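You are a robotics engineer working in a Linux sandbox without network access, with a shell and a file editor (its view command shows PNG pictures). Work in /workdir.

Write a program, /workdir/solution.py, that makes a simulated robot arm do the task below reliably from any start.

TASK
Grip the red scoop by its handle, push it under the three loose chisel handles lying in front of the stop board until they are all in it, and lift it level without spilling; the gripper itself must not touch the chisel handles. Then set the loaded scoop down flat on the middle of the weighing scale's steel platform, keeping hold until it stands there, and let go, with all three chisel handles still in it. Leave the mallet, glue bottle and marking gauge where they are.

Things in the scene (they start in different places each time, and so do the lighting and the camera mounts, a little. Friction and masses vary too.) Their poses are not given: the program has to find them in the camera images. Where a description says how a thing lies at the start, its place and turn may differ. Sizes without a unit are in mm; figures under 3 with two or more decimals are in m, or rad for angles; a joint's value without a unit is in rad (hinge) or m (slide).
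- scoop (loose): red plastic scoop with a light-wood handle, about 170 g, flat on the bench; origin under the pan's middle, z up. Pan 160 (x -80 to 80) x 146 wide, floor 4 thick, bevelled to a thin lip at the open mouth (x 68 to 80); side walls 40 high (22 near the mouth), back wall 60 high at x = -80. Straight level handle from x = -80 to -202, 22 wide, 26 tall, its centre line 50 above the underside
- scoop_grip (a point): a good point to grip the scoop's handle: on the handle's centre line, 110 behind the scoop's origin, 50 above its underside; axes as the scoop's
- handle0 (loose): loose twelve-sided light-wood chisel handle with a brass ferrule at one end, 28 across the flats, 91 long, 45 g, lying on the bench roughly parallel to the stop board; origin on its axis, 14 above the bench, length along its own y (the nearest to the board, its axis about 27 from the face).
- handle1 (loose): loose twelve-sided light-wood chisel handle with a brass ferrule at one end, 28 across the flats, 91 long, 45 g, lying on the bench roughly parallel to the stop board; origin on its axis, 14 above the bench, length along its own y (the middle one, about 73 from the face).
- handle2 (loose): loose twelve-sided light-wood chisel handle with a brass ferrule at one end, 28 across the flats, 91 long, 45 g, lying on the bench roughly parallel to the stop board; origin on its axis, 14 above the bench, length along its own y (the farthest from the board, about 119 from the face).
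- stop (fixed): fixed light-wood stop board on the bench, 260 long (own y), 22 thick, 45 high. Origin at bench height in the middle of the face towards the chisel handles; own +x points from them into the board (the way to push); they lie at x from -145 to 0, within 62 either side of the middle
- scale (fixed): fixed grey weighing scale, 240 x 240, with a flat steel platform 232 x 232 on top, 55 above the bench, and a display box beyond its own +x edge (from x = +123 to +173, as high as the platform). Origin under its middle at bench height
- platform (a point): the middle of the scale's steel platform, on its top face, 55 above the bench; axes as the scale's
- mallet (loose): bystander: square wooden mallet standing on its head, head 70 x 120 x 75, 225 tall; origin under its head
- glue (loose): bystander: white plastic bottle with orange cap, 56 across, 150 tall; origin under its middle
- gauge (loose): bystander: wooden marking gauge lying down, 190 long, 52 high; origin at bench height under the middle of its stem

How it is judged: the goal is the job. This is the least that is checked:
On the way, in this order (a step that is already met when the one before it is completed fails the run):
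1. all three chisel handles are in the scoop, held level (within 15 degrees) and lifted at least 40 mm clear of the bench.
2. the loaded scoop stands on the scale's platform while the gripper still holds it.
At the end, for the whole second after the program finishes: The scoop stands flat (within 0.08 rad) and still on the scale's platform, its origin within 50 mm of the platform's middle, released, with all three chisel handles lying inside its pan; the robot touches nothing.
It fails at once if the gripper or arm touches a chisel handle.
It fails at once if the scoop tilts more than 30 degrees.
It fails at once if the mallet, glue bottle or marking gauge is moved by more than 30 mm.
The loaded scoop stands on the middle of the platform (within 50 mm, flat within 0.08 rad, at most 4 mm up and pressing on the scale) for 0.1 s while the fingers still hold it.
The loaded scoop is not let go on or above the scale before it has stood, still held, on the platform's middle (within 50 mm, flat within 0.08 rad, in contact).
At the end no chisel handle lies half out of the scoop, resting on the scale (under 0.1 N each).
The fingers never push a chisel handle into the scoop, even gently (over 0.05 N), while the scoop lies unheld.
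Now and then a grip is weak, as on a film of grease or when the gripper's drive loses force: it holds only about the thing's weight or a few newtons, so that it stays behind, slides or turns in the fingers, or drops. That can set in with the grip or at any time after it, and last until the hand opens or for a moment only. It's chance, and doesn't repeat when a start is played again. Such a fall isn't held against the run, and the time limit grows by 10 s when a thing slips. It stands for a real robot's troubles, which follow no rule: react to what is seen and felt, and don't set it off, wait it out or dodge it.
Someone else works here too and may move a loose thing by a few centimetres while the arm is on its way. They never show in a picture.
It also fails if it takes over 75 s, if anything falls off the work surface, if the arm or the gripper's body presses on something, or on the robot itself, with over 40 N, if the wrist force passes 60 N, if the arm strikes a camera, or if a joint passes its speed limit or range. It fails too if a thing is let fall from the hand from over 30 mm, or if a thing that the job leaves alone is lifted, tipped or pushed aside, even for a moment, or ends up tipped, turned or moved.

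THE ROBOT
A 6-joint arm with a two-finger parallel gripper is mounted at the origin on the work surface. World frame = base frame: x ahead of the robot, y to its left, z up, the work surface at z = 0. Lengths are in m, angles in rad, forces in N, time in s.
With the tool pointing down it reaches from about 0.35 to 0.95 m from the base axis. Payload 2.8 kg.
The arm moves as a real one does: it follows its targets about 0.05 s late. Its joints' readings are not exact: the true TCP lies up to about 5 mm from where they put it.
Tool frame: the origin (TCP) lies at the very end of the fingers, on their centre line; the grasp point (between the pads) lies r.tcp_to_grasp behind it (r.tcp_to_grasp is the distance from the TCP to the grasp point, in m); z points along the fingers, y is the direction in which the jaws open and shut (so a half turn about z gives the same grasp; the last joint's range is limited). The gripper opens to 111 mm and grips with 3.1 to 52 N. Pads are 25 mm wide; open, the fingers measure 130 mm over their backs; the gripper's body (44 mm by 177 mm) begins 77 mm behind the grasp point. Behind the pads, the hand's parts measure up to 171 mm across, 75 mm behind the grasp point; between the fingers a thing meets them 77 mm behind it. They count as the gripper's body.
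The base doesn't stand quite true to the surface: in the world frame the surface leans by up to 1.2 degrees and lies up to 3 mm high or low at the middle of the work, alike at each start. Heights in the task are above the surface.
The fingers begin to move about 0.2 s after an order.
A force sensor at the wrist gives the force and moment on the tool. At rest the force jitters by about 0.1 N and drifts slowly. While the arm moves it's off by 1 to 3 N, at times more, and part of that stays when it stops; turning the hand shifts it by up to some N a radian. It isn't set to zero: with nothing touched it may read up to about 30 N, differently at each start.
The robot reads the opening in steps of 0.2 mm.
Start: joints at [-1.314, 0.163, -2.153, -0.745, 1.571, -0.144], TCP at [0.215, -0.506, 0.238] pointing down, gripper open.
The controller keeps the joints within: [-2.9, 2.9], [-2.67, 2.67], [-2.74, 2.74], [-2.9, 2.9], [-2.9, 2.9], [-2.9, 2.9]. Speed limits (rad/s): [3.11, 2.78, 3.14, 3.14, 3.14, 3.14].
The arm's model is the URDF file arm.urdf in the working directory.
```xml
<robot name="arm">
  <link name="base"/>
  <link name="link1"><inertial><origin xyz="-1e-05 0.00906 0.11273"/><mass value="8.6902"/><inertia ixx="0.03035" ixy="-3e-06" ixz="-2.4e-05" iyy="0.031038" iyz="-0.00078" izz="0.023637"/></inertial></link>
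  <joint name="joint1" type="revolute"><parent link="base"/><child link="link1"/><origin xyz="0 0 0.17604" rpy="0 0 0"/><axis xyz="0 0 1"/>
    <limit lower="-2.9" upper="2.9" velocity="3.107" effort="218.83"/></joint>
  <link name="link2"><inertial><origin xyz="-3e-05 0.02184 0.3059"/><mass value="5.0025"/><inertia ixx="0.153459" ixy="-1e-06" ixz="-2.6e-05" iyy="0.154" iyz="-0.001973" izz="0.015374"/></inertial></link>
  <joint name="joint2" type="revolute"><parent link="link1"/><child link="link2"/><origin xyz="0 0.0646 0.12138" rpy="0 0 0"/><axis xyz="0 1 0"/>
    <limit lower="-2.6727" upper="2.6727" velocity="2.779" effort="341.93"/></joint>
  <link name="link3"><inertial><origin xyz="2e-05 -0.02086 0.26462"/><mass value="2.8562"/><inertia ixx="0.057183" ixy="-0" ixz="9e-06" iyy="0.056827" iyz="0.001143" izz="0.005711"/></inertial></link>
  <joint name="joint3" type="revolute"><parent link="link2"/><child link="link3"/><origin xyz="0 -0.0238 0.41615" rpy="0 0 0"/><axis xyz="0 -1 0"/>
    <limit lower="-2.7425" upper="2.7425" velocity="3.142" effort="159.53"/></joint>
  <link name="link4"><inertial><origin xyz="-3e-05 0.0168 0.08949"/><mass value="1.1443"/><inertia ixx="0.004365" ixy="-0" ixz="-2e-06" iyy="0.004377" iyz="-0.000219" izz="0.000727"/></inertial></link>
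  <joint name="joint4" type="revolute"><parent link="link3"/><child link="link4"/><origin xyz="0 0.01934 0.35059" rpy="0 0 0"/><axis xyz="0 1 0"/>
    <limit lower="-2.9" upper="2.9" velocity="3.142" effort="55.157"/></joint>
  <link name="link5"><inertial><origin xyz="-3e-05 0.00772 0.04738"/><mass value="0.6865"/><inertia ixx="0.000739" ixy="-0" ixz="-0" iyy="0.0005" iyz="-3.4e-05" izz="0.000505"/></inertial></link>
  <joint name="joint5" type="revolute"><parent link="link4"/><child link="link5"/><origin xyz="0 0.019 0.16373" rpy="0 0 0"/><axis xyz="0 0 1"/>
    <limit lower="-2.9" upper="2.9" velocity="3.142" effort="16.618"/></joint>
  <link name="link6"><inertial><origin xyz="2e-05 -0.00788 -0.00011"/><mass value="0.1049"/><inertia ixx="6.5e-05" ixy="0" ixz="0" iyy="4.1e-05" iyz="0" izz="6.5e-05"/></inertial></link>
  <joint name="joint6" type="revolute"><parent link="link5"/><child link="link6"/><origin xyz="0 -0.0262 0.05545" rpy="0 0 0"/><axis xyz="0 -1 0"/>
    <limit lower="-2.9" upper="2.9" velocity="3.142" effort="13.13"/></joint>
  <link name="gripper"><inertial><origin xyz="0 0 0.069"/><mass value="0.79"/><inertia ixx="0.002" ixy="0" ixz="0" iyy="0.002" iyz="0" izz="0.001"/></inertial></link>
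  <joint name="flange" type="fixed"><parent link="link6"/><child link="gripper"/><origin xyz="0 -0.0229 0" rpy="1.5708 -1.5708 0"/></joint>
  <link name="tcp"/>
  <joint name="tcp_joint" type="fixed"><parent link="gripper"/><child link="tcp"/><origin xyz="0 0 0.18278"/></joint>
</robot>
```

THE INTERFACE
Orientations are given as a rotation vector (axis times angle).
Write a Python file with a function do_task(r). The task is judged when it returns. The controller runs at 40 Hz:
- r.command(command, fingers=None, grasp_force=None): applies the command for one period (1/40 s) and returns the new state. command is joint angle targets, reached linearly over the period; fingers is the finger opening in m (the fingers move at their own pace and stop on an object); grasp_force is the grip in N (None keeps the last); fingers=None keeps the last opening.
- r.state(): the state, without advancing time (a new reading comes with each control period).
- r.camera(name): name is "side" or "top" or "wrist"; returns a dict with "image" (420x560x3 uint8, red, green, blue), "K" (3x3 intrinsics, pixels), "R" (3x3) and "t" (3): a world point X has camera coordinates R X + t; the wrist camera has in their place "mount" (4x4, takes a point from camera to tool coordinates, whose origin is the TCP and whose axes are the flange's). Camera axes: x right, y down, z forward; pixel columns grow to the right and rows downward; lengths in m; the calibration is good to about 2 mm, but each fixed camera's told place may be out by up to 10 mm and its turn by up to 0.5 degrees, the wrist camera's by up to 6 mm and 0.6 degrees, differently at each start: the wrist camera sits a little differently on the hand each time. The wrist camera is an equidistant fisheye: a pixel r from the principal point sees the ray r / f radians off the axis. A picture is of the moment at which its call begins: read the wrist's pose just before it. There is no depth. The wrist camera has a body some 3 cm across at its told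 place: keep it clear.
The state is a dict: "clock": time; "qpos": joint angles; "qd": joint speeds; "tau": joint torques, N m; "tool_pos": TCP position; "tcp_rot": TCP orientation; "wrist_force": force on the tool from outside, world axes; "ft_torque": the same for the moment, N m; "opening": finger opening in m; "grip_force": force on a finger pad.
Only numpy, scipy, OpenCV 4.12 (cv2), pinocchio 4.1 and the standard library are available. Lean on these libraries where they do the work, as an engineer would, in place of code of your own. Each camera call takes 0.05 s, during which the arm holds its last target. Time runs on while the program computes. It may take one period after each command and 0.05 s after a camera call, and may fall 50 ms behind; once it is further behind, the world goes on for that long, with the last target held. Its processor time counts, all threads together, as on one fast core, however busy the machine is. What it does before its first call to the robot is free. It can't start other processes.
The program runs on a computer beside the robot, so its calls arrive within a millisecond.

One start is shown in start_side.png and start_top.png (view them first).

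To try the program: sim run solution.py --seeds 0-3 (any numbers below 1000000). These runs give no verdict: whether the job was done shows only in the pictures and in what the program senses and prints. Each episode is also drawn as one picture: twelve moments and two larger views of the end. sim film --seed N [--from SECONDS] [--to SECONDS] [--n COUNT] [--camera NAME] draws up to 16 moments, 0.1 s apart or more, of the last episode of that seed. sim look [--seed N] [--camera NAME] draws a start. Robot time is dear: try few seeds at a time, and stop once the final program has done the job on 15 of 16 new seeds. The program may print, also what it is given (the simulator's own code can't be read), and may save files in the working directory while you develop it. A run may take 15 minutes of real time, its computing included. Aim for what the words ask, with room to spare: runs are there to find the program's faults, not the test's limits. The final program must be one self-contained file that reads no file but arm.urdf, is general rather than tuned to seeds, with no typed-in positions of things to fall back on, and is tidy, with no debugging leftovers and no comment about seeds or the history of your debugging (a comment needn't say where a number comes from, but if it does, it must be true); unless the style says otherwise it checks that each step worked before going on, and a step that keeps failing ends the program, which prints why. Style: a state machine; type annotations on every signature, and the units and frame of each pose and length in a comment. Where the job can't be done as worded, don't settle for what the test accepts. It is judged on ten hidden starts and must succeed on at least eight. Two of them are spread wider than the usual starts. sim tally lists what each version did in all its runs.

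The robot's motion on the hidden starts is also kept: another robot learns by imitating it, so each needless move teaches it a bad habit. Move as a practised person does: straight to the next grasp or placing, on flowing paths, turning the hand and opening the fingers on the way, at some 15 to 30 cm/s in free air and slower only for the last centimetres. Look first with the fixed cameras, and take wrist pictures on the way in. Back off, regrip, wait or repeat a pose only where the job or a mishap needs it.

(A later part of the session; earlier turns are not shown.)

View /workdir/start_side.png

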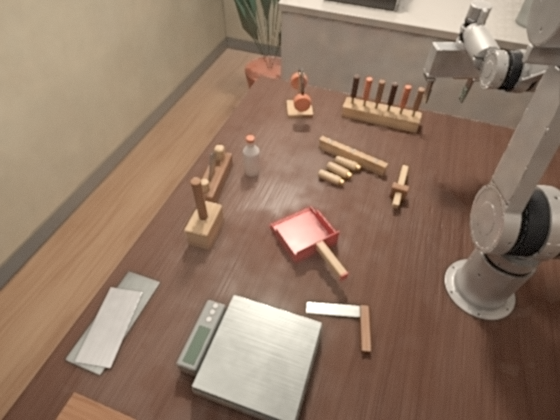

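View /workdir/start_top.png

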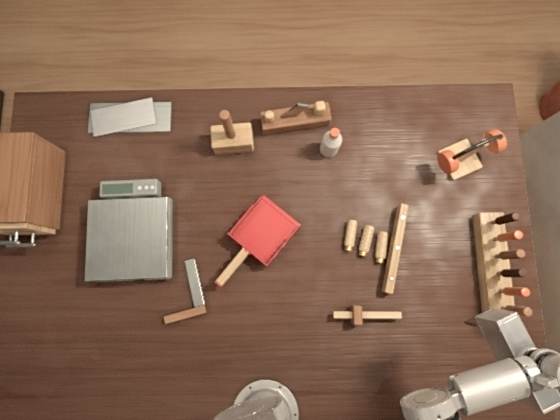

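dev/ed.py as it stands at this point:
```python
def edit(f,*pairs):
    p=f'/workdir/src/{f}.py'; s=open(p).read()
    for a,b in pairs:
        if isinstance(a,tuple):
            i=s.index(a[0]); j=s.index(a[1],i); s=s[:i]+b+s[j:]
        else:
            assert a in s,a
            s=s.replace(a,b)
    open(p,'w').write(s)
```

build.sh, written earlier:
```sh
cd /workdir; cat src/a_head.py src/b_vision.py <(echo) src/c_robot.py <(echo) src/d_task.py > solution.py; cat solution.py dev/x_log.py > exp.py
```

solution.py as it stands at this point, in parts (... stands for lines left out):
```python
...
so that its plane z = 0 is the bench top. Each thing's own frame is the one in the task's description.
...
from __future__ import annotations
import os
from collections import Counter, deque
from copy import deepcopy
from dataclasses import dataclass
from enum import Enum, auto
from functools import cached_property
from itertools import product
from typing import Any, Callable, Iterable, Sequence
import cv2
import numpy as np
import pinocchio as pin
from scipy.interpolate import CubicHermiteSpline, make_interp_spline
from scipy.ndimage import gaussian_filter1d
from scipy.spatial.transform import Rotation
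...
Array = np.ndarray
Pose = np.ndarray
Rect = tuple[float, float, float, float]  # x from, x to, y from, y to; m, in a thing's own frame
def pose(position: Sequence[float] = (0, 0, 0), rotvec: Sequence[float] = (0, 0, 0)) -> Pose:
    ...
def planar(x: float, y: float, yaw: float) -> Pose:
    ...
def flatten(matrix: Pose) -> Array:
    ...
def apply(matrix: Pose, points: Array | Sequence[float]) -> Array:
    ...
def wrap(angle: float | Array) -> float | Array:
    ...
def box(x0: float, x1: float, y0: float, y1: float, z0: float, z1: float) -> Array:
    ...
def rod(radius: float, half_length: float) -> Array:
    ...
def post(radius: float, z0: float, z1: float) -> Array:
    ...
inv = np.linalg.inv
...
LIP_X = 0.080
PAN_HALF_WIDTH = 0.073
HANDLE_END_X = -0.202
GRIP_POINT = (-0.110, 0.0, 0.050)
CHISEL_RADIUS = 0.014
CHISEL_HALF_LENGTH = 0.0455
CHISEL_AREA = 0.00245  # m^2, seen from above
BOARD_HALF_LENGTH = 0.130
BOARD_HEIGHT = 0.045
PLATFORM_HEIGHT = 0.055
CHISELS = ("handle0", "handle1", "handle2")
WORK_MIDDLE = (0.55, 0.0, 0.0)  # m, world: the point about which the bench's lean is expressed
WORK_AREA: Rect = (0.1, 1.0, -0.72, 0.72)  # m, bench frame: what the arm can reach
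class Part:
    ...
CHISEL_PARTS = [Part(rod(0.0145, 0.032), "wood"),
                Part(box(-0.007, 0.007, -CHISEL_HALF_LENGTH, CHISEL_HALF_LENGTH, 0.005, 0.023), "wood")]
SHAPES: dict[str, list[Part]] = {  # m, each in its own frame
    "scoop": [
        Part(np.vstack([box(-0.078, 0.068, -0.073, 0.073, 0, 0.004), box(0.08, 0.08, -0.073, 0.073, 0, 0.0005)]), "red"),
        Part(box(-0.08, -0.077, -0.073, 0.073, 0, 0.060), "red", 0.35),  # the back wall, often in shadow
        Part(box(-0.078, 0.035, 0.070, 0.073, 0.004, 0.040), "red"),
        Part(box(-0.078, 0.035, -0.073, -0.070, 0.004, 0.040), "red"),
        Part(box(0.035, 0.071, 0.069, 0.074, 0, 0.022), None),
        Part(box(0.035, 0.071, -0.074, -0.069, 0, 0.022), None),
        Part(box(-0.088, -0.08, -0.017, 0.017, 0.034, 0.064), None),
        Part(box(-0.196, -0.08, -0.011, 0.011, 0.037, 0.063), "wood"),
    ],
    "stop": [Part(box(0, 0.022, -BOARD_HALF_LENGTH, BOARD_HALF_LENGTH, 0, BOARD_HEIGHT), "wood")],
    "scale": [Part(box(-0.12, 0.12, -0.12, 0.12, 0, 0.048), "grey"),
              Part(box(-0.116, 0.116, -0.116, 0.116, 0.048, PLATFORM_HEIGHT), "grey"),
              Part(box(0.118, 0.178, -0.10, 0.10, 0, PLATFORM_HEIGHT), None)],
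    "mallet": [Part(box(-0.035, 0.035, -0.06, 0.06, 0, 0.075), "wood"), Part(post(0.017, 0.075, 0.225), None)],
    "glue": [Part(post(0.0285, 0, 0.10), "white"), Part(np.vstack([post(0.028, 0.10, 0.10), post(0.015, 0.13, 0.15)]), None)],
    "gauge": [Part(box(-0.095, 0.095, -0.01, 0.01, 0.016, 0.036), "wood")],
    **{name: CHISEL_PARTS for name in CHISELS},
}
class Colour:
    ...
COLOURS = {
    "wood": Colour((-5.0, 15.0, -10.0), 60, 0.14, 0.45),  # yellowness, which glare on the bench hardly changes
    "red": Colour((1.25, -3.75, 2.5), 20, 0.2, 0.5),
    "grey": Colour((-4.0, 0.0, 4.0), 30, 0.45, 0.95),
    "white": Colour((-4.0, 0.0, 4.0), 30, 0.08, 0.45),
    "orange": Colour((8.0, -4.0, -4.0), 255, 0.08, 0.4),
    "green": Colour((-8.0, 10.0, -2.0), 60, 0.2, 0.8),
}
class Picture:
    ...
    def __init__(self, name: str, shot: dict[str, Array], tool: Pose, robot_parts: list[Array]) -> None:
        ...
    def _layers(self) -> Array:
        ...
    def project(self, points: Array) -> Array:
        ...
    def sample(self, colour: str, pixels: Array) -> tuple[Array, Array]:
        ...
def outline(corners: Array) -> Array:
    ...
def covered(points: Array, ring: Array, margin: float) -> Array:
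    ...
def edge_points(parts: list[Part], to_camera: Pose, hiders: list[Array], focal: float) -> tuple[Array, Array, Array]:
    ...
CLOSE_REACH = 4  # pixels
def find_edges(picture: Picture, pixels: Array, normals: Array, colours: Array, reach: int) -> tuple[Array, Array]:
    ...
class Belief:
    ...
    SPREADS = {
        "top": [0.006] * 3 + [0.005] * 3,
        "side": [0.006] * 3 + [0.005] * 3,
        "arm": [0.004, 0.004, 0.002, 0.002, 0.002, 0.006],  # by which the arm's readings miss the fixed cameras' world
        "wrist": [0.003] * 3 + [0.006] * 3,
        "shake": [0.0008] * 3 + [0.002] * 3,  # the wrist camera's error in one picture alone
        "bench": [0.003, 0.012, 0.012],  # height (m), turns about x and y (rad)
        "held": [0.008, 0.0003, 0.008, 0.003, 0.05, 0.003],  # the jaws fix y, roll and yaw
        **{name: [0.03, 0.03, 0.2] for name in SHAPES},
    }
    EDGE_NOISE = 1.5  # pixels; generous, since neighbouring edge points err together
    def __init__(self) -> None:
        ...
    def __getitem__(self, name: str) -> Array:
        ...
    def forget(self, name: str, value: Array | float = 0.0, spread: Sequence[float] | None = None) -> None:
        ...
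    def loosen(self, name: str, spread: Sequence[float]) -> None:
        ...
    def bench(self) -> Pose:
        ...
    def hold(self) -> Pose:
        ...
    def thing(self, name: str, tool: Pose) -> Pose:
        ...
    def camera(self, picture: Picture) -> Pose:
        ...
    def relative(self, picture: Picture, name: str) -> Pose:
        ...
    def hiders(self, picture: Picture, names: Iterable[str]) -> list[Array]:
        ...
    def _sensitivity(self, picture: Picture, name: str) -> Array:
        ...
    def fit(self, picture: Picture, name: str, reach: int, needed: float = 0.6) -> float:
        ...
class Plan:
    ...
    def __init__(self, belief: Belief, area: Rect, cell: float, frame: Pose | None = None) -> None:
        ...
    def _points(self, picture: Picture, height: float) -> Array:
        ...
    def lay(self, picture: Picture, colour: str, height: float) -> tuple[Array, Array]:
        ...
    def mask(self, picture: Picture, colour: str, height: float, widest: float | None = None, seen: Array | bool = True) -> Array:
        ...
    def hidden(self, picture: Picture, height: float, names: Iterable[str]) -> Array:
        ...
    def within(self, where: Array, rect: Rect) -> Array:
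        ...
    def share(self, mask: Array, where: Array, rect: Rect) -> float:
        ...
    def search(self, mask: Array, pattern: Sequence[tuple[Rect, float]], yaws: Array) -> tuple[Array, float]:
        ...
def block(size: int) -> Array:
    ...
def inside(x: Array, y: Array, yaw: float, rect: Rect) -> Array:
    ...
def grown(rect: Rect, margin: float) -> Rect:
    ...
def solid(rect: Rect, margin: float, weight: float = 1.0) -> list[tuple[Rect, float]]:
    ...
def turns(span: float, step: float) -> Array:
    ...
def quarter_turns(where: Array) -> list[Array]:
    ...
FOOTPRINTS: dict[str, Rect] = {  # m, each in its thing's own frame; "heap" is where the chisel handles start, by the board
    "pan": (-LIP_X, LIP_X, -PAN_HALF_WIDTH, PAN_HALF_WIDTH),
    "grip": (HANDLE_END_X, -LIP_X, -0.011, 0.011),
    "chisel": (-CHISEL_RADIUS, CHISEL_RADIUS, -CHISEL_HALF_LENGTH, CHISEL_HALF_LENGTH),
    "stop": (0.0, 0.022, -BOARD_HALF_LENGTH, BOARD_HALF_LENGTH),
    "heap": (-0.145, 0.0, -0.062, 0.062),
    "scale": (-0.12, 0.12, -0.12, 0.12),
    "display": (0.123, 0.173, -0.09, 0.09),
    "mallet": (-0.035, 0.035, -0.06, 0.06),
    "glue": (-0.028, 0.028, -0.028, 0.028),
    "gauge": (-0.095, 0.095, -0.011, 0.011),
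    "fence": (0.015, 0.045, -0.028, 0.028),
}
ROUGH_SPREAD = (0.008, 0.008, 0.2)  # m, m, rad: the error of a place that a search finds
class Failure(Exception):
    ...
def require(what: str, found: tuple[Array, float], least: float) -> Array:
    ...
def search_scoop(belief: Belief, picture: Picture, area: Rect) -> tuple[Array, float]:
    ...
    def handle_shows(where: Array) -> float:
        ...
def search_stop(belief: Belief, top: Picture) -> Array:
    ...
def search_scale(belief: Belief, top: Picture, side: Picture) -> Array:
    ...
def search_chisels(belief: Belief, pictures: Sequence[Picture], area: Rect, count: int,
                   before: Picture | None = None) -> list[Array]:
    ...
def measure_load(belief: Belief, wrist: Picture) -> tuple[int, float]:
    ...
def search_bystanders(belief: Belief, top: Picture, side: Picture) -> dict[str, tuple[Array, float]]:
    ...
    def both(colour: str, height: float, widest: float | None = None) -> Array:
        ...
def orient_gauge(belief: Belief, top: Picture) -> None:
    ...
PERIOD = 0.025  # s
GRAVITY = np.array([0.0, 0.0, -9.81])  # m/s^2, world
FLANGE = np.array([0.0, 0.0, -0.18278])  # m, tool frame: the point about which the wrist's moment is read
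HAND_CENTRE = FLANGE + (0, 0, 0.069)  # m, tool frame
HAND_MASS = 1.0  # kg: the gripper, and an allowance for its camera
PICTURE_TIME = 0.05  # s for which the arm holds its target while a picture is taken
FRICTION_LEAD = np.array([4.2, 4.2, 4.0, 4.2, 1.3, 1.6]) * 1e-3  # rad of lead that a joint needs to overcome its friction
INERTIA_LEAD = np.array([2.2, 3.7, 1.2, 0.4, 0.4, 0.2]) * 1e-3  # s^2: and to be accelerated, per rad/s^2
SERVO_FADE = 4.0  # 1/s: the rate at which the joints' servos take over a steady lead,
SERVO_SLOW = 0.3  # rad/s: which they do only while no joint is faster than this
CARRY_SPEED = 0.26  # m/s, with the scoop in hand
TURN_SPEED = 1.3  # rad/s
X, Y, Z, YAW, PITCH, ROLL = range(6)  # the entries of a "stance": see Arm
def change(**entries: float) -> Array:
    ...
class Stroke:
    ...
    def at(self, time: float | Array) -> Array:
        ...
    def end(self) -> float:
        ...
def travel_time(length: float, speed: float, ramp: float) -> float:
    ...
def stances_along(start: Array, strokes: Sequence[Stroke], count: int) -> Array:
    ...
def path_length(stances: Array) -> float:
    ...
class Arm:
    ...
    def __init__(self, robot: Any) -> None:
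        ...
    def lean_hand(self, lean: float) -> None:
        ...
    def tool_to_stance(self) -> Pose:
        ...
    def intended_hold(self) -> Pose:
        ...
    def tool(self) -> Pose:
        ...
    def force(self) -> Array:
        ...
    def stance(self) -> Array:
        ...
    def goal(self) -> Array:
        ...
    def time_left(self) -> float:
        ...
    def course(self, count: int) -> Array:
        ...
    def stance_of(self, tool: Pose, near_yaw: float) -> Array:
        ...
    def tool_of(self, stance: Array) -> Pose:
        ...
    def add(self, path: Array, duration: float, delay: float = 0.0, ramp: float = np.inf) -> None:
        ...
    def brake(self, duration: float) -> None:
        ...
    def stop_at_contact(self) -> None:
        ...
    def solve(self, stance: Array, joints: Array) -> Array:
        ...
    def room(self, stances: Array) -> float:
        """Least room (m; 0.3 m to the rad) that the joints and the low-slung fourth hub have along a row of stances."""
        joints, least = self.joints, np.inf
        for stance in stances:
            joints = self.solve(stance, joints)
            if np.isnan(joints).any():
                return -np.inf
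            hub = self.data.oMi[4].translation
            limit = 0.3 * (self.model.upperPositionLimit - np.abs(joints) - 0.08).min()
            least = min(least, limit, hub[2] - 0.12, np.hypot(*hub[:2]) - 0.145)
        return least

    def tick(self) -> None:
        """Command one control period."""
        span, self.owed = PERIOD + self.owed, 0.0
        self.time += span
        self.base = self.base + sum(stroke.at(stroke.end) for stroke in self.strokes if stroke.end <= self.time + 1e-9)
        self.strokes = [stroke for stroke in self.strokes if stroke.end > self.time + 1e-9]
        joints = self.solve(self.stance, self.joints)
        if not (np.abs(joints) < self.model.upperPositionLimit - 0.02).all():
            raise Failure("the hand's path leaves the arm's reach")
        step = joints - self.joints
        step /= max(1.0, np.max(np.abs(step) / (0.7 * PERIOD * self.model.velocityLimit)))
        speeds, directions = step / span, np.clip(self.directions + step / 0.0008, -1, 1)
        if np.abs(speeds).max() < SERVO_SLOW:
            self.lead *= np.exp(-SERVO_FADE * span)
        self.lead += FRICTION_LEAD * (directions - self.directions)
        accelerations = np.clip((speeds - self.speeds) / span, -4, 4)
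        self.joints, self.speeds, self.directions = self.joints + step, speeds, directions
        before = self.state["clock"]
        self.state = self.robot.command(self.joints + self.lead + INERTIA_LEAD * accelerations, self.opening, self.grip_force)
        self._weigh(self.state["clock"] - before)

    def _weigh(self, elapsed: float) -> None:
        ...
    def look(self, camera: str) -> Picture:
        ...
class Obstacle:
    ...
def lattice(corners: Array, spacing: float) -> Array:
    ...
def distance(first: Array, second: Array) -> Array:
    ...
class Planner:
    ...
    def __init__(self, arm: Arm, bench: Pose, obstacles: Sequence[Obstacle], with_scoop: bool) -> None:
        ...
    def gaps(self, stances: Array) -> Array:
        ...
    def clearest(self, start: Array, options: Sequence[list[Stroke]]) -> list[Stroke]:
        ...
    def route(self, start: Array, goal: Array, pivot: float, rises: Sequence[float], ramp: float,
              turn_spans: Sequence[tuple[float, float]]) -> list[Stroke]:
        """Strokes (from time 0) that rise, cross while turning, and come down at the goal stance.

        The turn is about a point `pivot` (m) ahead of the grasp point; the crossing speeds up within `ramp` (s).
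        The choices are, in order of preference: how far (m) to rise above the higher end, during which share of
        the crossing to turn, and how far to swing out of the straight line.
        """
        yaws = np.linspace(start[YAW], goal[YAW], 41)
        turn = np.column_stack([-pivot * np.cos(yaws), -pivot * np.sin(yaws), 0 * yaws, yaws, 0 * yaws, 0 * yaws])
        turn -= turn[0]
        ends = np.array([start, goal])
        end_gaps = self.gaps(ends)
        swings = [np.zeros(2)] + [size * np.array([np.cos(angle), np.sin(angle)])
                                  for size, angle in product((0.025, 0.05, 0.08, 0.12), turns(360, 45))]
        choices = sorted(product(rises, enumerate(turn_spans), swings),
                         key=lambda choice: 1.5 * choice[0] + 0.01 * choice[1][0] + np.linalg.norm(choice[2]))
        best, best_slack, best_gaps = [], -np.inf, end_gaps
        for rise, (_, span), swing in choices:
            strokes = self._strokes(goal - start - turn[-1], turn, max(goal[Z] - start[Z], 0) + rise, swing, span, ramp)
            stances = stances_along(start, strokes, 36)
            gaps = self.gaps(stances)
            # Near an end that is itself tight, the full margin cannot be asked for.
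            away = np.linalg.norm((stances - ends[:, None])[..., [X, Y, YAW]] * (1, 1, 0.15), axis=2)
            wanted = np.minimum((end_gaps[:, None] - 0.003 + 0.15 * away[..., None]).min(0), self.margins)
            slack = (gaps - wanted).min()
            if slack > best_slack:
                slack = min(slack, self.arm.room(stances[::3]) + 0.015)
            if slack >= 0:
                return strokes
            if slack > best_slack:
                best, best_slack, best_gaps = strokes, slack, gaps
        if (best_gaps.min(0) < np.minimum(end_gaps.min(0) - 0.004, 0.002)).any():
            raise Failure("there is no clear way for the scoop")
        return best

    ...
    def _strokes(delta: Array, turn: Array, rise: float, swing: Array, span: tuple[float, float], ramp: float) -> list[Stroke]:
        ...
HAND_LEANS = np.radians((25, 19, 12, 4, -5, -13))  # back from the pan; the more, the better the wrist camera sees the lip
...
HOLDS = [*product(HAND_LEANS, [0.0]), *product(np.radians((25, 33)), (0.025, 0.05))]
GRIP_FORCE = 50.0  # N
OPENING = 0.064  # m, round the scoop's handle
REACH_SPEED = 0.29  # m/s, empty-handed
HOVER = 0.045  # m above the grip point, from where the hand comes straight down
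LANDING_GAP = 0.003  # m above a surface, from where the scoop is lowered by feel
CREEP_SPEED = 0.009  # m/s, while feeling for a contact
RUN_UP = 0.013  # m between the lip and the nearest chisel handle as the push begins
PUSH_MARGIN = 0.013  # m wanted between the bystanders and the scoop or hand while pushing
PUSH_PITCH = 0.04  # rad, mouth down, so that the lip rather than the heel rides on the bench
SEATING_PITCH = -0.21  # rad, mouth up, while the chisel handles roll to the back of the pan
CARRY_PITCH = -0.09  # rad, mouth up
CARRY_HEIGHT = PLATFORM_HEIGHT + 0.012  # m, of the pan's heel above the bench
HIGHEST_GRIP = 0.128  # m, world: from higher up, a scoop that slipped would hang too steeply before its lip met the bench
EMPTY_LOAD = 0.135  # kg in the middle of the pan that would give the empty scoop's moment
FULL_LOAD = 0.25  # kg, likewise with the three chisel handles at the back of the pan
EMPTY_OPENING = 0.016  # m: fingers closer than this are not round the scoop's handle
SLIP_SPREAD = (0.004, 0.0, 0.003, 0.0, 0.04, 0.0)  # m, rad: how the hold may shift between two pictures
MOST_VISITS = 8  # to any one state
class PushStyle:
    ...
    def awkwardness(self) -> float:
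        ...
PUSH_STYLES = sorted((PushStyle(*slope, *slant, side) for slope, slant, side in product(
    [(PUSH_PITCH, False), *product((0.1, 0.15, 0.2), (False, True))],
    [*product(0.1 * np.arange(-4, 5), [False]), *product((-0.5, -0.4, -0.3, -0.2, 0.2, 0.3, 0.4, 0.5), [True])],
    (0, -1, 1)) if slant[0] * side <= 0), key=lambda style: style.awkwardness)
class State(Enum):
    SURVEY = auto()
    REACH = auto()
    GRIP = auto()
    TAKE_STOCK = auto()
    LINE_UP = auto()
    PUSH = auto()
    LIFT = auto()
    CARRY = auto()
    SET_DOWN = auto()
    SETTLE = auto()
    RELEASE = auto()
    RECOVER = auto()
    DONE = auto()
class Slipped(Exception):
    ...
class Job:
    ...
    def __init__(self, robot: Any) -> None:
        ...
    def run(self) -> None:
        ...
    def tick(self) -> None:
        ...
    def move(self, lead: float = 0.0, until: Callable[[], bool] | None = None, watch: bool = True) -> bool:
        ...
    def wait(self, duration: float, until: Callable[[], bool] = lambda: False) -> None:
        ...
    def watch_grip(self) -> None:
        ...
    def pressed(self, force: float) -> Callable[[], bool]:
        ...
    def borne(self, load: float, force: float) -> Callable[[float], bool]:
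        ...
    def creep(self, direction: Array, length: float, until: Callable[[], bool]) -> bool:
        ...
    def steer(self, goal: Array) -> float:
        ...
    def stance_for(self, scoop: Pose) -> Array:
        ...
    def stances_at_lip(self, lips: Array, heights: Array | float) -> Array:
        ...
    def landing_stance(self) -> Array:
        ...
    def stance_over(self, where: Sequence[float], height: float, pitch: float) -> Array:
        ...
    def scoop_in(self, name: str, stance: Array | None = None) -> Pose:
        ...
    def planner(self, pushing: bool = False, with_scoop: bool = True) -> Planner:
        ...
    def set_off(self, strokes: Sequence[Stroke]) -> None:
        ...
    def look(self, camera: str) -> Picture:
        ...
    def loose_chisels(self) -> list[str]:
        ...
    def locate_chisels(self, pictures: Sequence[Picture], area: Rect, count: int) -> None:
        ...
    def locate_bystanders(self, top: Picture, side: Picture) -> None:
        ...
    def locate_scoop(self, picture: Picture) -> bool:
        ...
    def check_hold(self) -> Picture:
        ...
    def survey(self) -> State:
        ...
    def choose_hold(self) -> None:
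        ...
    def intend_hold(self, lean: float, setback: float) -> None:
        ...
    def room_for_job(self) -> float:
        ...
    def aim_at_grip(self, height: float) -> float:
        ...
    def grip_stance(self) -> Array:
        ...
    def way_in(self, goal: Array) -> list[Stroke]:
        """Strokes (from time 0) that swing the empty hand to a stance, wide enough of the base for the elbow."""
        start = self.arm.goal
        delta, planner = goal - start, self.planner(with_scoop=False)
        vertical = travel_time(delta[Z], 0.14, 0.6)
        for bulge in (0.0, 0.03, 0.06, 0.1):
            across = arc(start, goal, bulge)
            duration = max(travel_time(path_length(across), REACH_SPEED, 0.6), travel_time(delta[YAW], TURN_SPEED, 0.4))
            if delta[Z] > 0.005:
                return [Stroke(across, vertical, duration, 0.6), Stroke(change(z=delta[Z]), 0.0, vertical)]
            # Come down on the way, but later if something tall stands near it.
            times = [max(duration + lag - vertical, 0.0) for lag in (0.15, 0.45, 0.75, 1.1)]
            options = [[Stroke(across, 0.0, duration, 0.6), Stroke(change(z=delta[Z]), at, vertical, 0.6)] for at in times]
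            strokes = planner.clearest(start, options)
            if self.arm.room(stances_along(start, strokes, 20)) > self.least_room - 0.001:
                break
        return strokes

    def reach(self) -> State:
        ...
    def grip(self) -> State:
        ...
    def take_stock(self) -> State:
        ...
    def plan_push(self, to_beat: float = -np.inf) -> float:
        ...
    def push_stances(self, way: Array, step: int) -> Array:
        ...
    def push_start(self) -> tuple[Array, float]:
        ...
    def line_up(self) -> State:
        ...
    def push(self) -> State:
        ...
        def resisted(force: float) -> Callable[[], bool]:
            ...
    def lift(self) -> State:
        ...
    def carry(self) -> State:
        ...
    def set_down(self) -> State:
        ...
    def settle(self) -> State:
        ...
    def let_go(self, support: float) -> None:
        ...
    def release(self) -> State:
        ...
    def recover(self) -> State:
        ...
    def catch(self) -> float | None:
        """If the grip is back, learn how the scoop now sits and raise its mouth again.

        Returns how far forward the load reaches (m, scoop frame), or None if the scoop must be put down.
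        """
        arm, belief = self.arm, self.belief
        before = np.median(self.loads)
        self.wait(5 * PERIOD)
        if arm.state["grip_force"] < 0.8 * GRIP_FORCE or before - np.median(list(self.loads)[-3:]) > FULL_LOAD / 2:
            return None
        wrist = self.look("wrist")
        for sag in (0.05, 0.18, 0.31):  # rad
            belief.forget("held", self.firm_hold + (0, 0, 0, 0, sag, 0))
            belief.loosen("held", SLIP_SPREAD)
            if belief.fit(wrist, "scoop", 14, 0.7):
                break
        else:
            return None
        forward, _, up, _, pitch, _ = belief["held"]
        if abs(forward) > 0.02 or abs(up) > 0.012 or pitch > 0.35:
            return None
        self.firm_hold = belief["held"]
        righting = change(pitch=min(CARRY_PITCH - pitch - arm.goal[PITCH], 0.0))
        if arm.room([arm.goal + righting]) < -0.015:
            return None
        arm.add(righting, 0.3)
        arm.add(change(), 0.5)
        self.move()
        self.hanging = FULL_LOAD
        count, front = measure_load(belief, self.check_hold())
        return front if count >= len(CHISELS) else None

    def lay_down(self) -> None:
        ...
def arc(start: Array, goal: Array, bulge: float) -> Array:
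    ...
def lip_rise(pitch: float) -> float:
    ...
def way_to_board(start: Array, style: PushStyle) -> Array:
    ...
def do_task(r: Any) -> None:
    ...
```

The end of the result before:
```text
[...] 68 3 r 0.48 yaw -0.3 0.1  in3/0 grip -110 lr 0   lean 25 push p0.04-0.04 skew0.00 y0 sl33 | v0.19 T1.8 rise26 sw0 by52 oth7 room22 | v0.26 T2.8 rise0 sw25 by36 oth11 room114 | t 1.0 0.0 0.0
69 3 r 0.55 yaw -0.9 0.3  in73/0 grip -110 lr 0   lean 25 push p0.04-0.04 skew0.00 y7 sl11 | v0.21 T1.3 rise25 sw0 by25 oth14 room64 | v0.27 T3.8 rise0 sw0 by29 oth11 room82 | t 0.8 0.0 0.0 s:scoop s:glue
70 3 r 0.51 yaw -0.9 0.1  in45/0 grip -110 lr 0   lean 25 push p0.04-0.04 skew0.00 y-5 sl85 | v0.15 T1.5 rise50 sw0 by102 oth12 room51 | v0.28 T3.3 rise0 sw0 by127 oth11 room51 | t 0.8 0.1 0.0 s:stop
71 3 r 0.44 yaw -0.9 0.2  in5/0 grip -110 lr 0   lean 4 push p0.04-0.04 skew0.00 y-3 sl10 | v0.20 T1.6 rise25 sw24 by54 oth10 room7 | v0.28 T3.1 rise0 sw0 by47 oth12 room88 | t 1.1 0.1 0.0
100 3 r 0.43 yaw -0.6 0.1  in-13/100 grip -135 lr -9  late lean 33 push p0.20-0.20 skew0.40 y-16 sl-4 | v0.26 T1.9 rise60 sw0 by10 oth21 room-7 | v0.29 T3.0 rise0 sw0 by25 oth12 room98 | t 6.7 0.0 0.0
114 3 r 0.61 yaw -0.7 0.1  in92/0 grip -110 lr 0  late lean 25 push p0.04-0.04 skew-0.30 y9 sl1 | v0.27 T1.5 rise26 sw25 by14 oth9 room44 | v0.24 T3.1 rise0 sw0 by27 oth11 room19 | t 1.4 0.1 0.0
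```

```bash
cd /workdir && python - <<'E'
import sys
sys.path.insert(0,'dev')
from ed import edit
edit('c_robot',('np.abs(joints) - 0.08)','np.abs(joints) - 0.06)'),('self.model.upperPositionLimit - 0.02','self.model.upperPositionLimit - 0.013'),('stances[::3]) + 0.015','stances[::3]) + 0.01'))
edit('d_task',('righting]) < -0.015','righting]) < -0.01'),
('for bulge in (0.0, 0.03, 0.06, 0.1):','for bulge, earlier in ((0.0, 0.0), (0.025, 0.25), (0.05, 0.5)):  # m, s'),
('duration + lag - vertical','duration + lag - earlier - vertical'),
('> self.least_room - 0.001:','> self.least_room - 0.003:'),
('swing the empty hand to a stance, wide enough of the base for the elbow.','swing the empty hand to a stance; wider and lower if the elbow lacks room.'))
E
bash dev/build.sh;  OMP_NUM_THREADS=1 python dev/t3.py "[8,10,16,22,24,26,30,31,32,38,39,40,50,51,61,64,68,71,100]"
```

```text
8 3 r 0.44 yaw -0.5 0.1  in12/0 grip -110 lr 0   lean 4 push p0.04-0.04 skew0.00 y-3 sl40 | v0.10 T1.6 rise25 sw25 by74 oth13 room14 | v0.26 T2.8 rise0 sw0 by77 oth11 room35 | t 1.3 0.1 0.0 s:gauge
10 3 r 0.46 yaw -0.3 0.4  in6/25 grip -110 lr 0   lean 25 push p0.04-0.04 skew0.00 y2 sl25 | v0.26 T2.2 rise25 sw0 by38 oth12 room15 | v0.29 T3.0 rise0 sw0 by39 oth11 room124 | t 1.3 0.0 0.0
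16 3 r 0.45 yaw -0.8 0.2  in-1/24 grip -110 lr -1   lean 25 push p0.10-0.04 skew0.00 y-10 sl1 | v0.30 T1.8 rise36 sw24 by14 oth8 room7 | v0.28 T3.3 rise0 sw25 by26 oth12 room104 | t 1.3 0.1 0.1
22 3 r 0.52 yaw -0.3 0.2  in41/0 grip -110 lr 0   lean 25 push p0.04-0.04 skew0.00 y4 sl44 | v0.22 T1.4 rise25 sw25 by57 oth13 room-3 | v0.26 T3.0 rise2 sw0 by60 oth12 room27 | t 1.2 0.1 0.0
24 3 r 0.42 yaw -0.9 0.2  in-10/24 grip -135 lr -10  late lean 33 push p0.15-0.15 skew0.30 y-9 sl-6 | v0.26 T1.6 rise49 sw0 by12 oth10 room-4 | v0.28 T2.8 rise0 sw0 by28 oth12 room98 | t 2.9 0.0 0.0
26 3 r 0.41 yaw -0.3 0.4  in18/0 grip -110 lr 0   lean 5 push p0.04-0.04 skew0.00 y-1 sl21 | v0.22 T1.9 rise25 sw0 by44 oth12 room15 | v0.28 T3.1 rise0 sw0 by27 oth12 room174 | t 0.7 0.0 0.0
30 3 r 0.48 yaw -0.3 0.4  in8/0 grip -110 lr 0   lean 25 push p0.04-0.04 skew0.00 y3 sl60 | v0.18 T1.9 rise27 sw0 by49 oth13 room28 | v0.30 T3.8 rise0 sw0 by58 oth11 room100 | t 0.8 0.0 0.0
31 3 r 0.43 yaw -0.3 0.2  in5/0 grip -110 lr 0   lean 4 push p0.04-0.04 skew0.00 y-5 sl32 | v0.20 T1.8 rise26 sw0 by51 oth10 room7 | v0.28 T3.4 rise0 sw0 by56 oth11 room171 | t 1.0 0.0 0.0
32 3 r 0.43 yaw -0.8 0.2  in-2/0 grip -110 lr 0   lean 25 push p0.04-0.04 skew0.00 y6 sl71 | v0.26 T1.6 rise25 sw0 by81 oth13 room6 | v0.26 T3.2 rise0 sw0 by36 oth12 room102 | t 1.1 0.0 0.0
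38 3 r 0.45 yaw -0.3 0.1  in0/25 grip -110 lr 0   lean 25 push p0.04-0.04 skew0.00 y-2 sl23 | v0.10 T1.6 rise25 sw25 by62 oth11 room11 | v0.26 T2.7 rise0 sw0 by65 oth11 room47 | t 1.2 0.1 0.0
39 3 r 0.43 yaw -0.9 0.2  in8/0 grip -110 lr 0   lean 4 push p0.04-0.04 skew0.00 y0 sl8 | v0.28 T1.9 rise23 sw24 by22 oth12 room9 | v0.29 T3.4 rise0 sw80 by32 oth12 room175 | t 1.3 0.1 0.3 s:mallet
40 3 r 0.43 yaw -0.9 0.2  in0/0 grip -110 lr 0   lean 25 push p0.10-0.04 skew0.00 y0 sl3 | v0.26 T1.5 rise36 sw0 by79 oth11 room7 | v0.27 T2.6 rise0 sw0 by60 oth12 room126 | t 1.3 0.0 0.0
50 3 r 0.45 yaw -0.5 0.0  in0/0 grip -110 lr 0   lean 25 push p0.04-0.04 skew0.00 y-1 sl68 | v0.23 T1.4 rise27 sw0 by65 oth13 room15 | v0.26 T3.4 rise0 sw0 by83 oth11 room82 | t 1.2 0.0 0.0
51 3 r 0.45 yaw -0.5 0.0  in0/25 grip -110 lr 0   lean 25 push p0.04-0.04 skew0.00 y0 sl5 | v0.26 T1.6 rise25 sw0 by18 oth13 room9 | v0.30 T3.3 rise0 sw0 by48 oth12 room117 | t 0.7 0.0 0.0
61 3 r 0.45 yaw -1.0 0.3  in6/0 grip -110 lr 0   lean 25 push p0.04-0.04 skew0.00 y9 sl67 | v0.26 T1.3 rise25 sw0 by80 oth13 room15 | v0.26 T3.2 rise0 sw0 by75 oth12 room69 | t 0.7 0.0 0.0
64 3 r 0.44 yaw -0.5 0.0  in0/0 grip -110 lr 0   lean 12 push p0.04-0.04 skew0.00 y-10 sl74 | v0.26 T1.5 rise25 sw0 by88 oth13 room6 | v0.26 T3.5 rise0 sw0 by76 oth11 room125 | t 0.7 0.0 0.0
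68 3 r 0.48 yaw -0.3 0.1  in9/0 grip -110 lr 0   lean 25 push p0.04-0.04 skew0.00 y0 sl33 | v0.19 T1.8 rise26 sw0 by52 oth7 room28 | v0.26 T2.8 rise0 sw25 by36 oth11 room120 | t 0.7 0.0 0.0
71 3 r 0.44 yaw -0.9 0.2  in-2/0 grip -110 lr -1   lean 12 push p0.04-0.04 skew0.00 y-3 sl10 | v0.20 T1.6 rise25 sw24 by54 oth10 room3 | v0.28 T3.1 rise0 sw0 by47 oth12 room99 | t 0.7 0.0 0.0
100 3 r 0.43 yaw -0.6 0.1  in-3/24 grip -135 lr -3  late lean 33 push p0.20-0.20 skew0.40 y-16 sl-4 | v0.26 T1.9 rise60 sw0 by10 oth21 room-1 | v0.29 T3.0 rise0 sw0 by25 oth12 room98 | t 3.0 0.0 0.0
```

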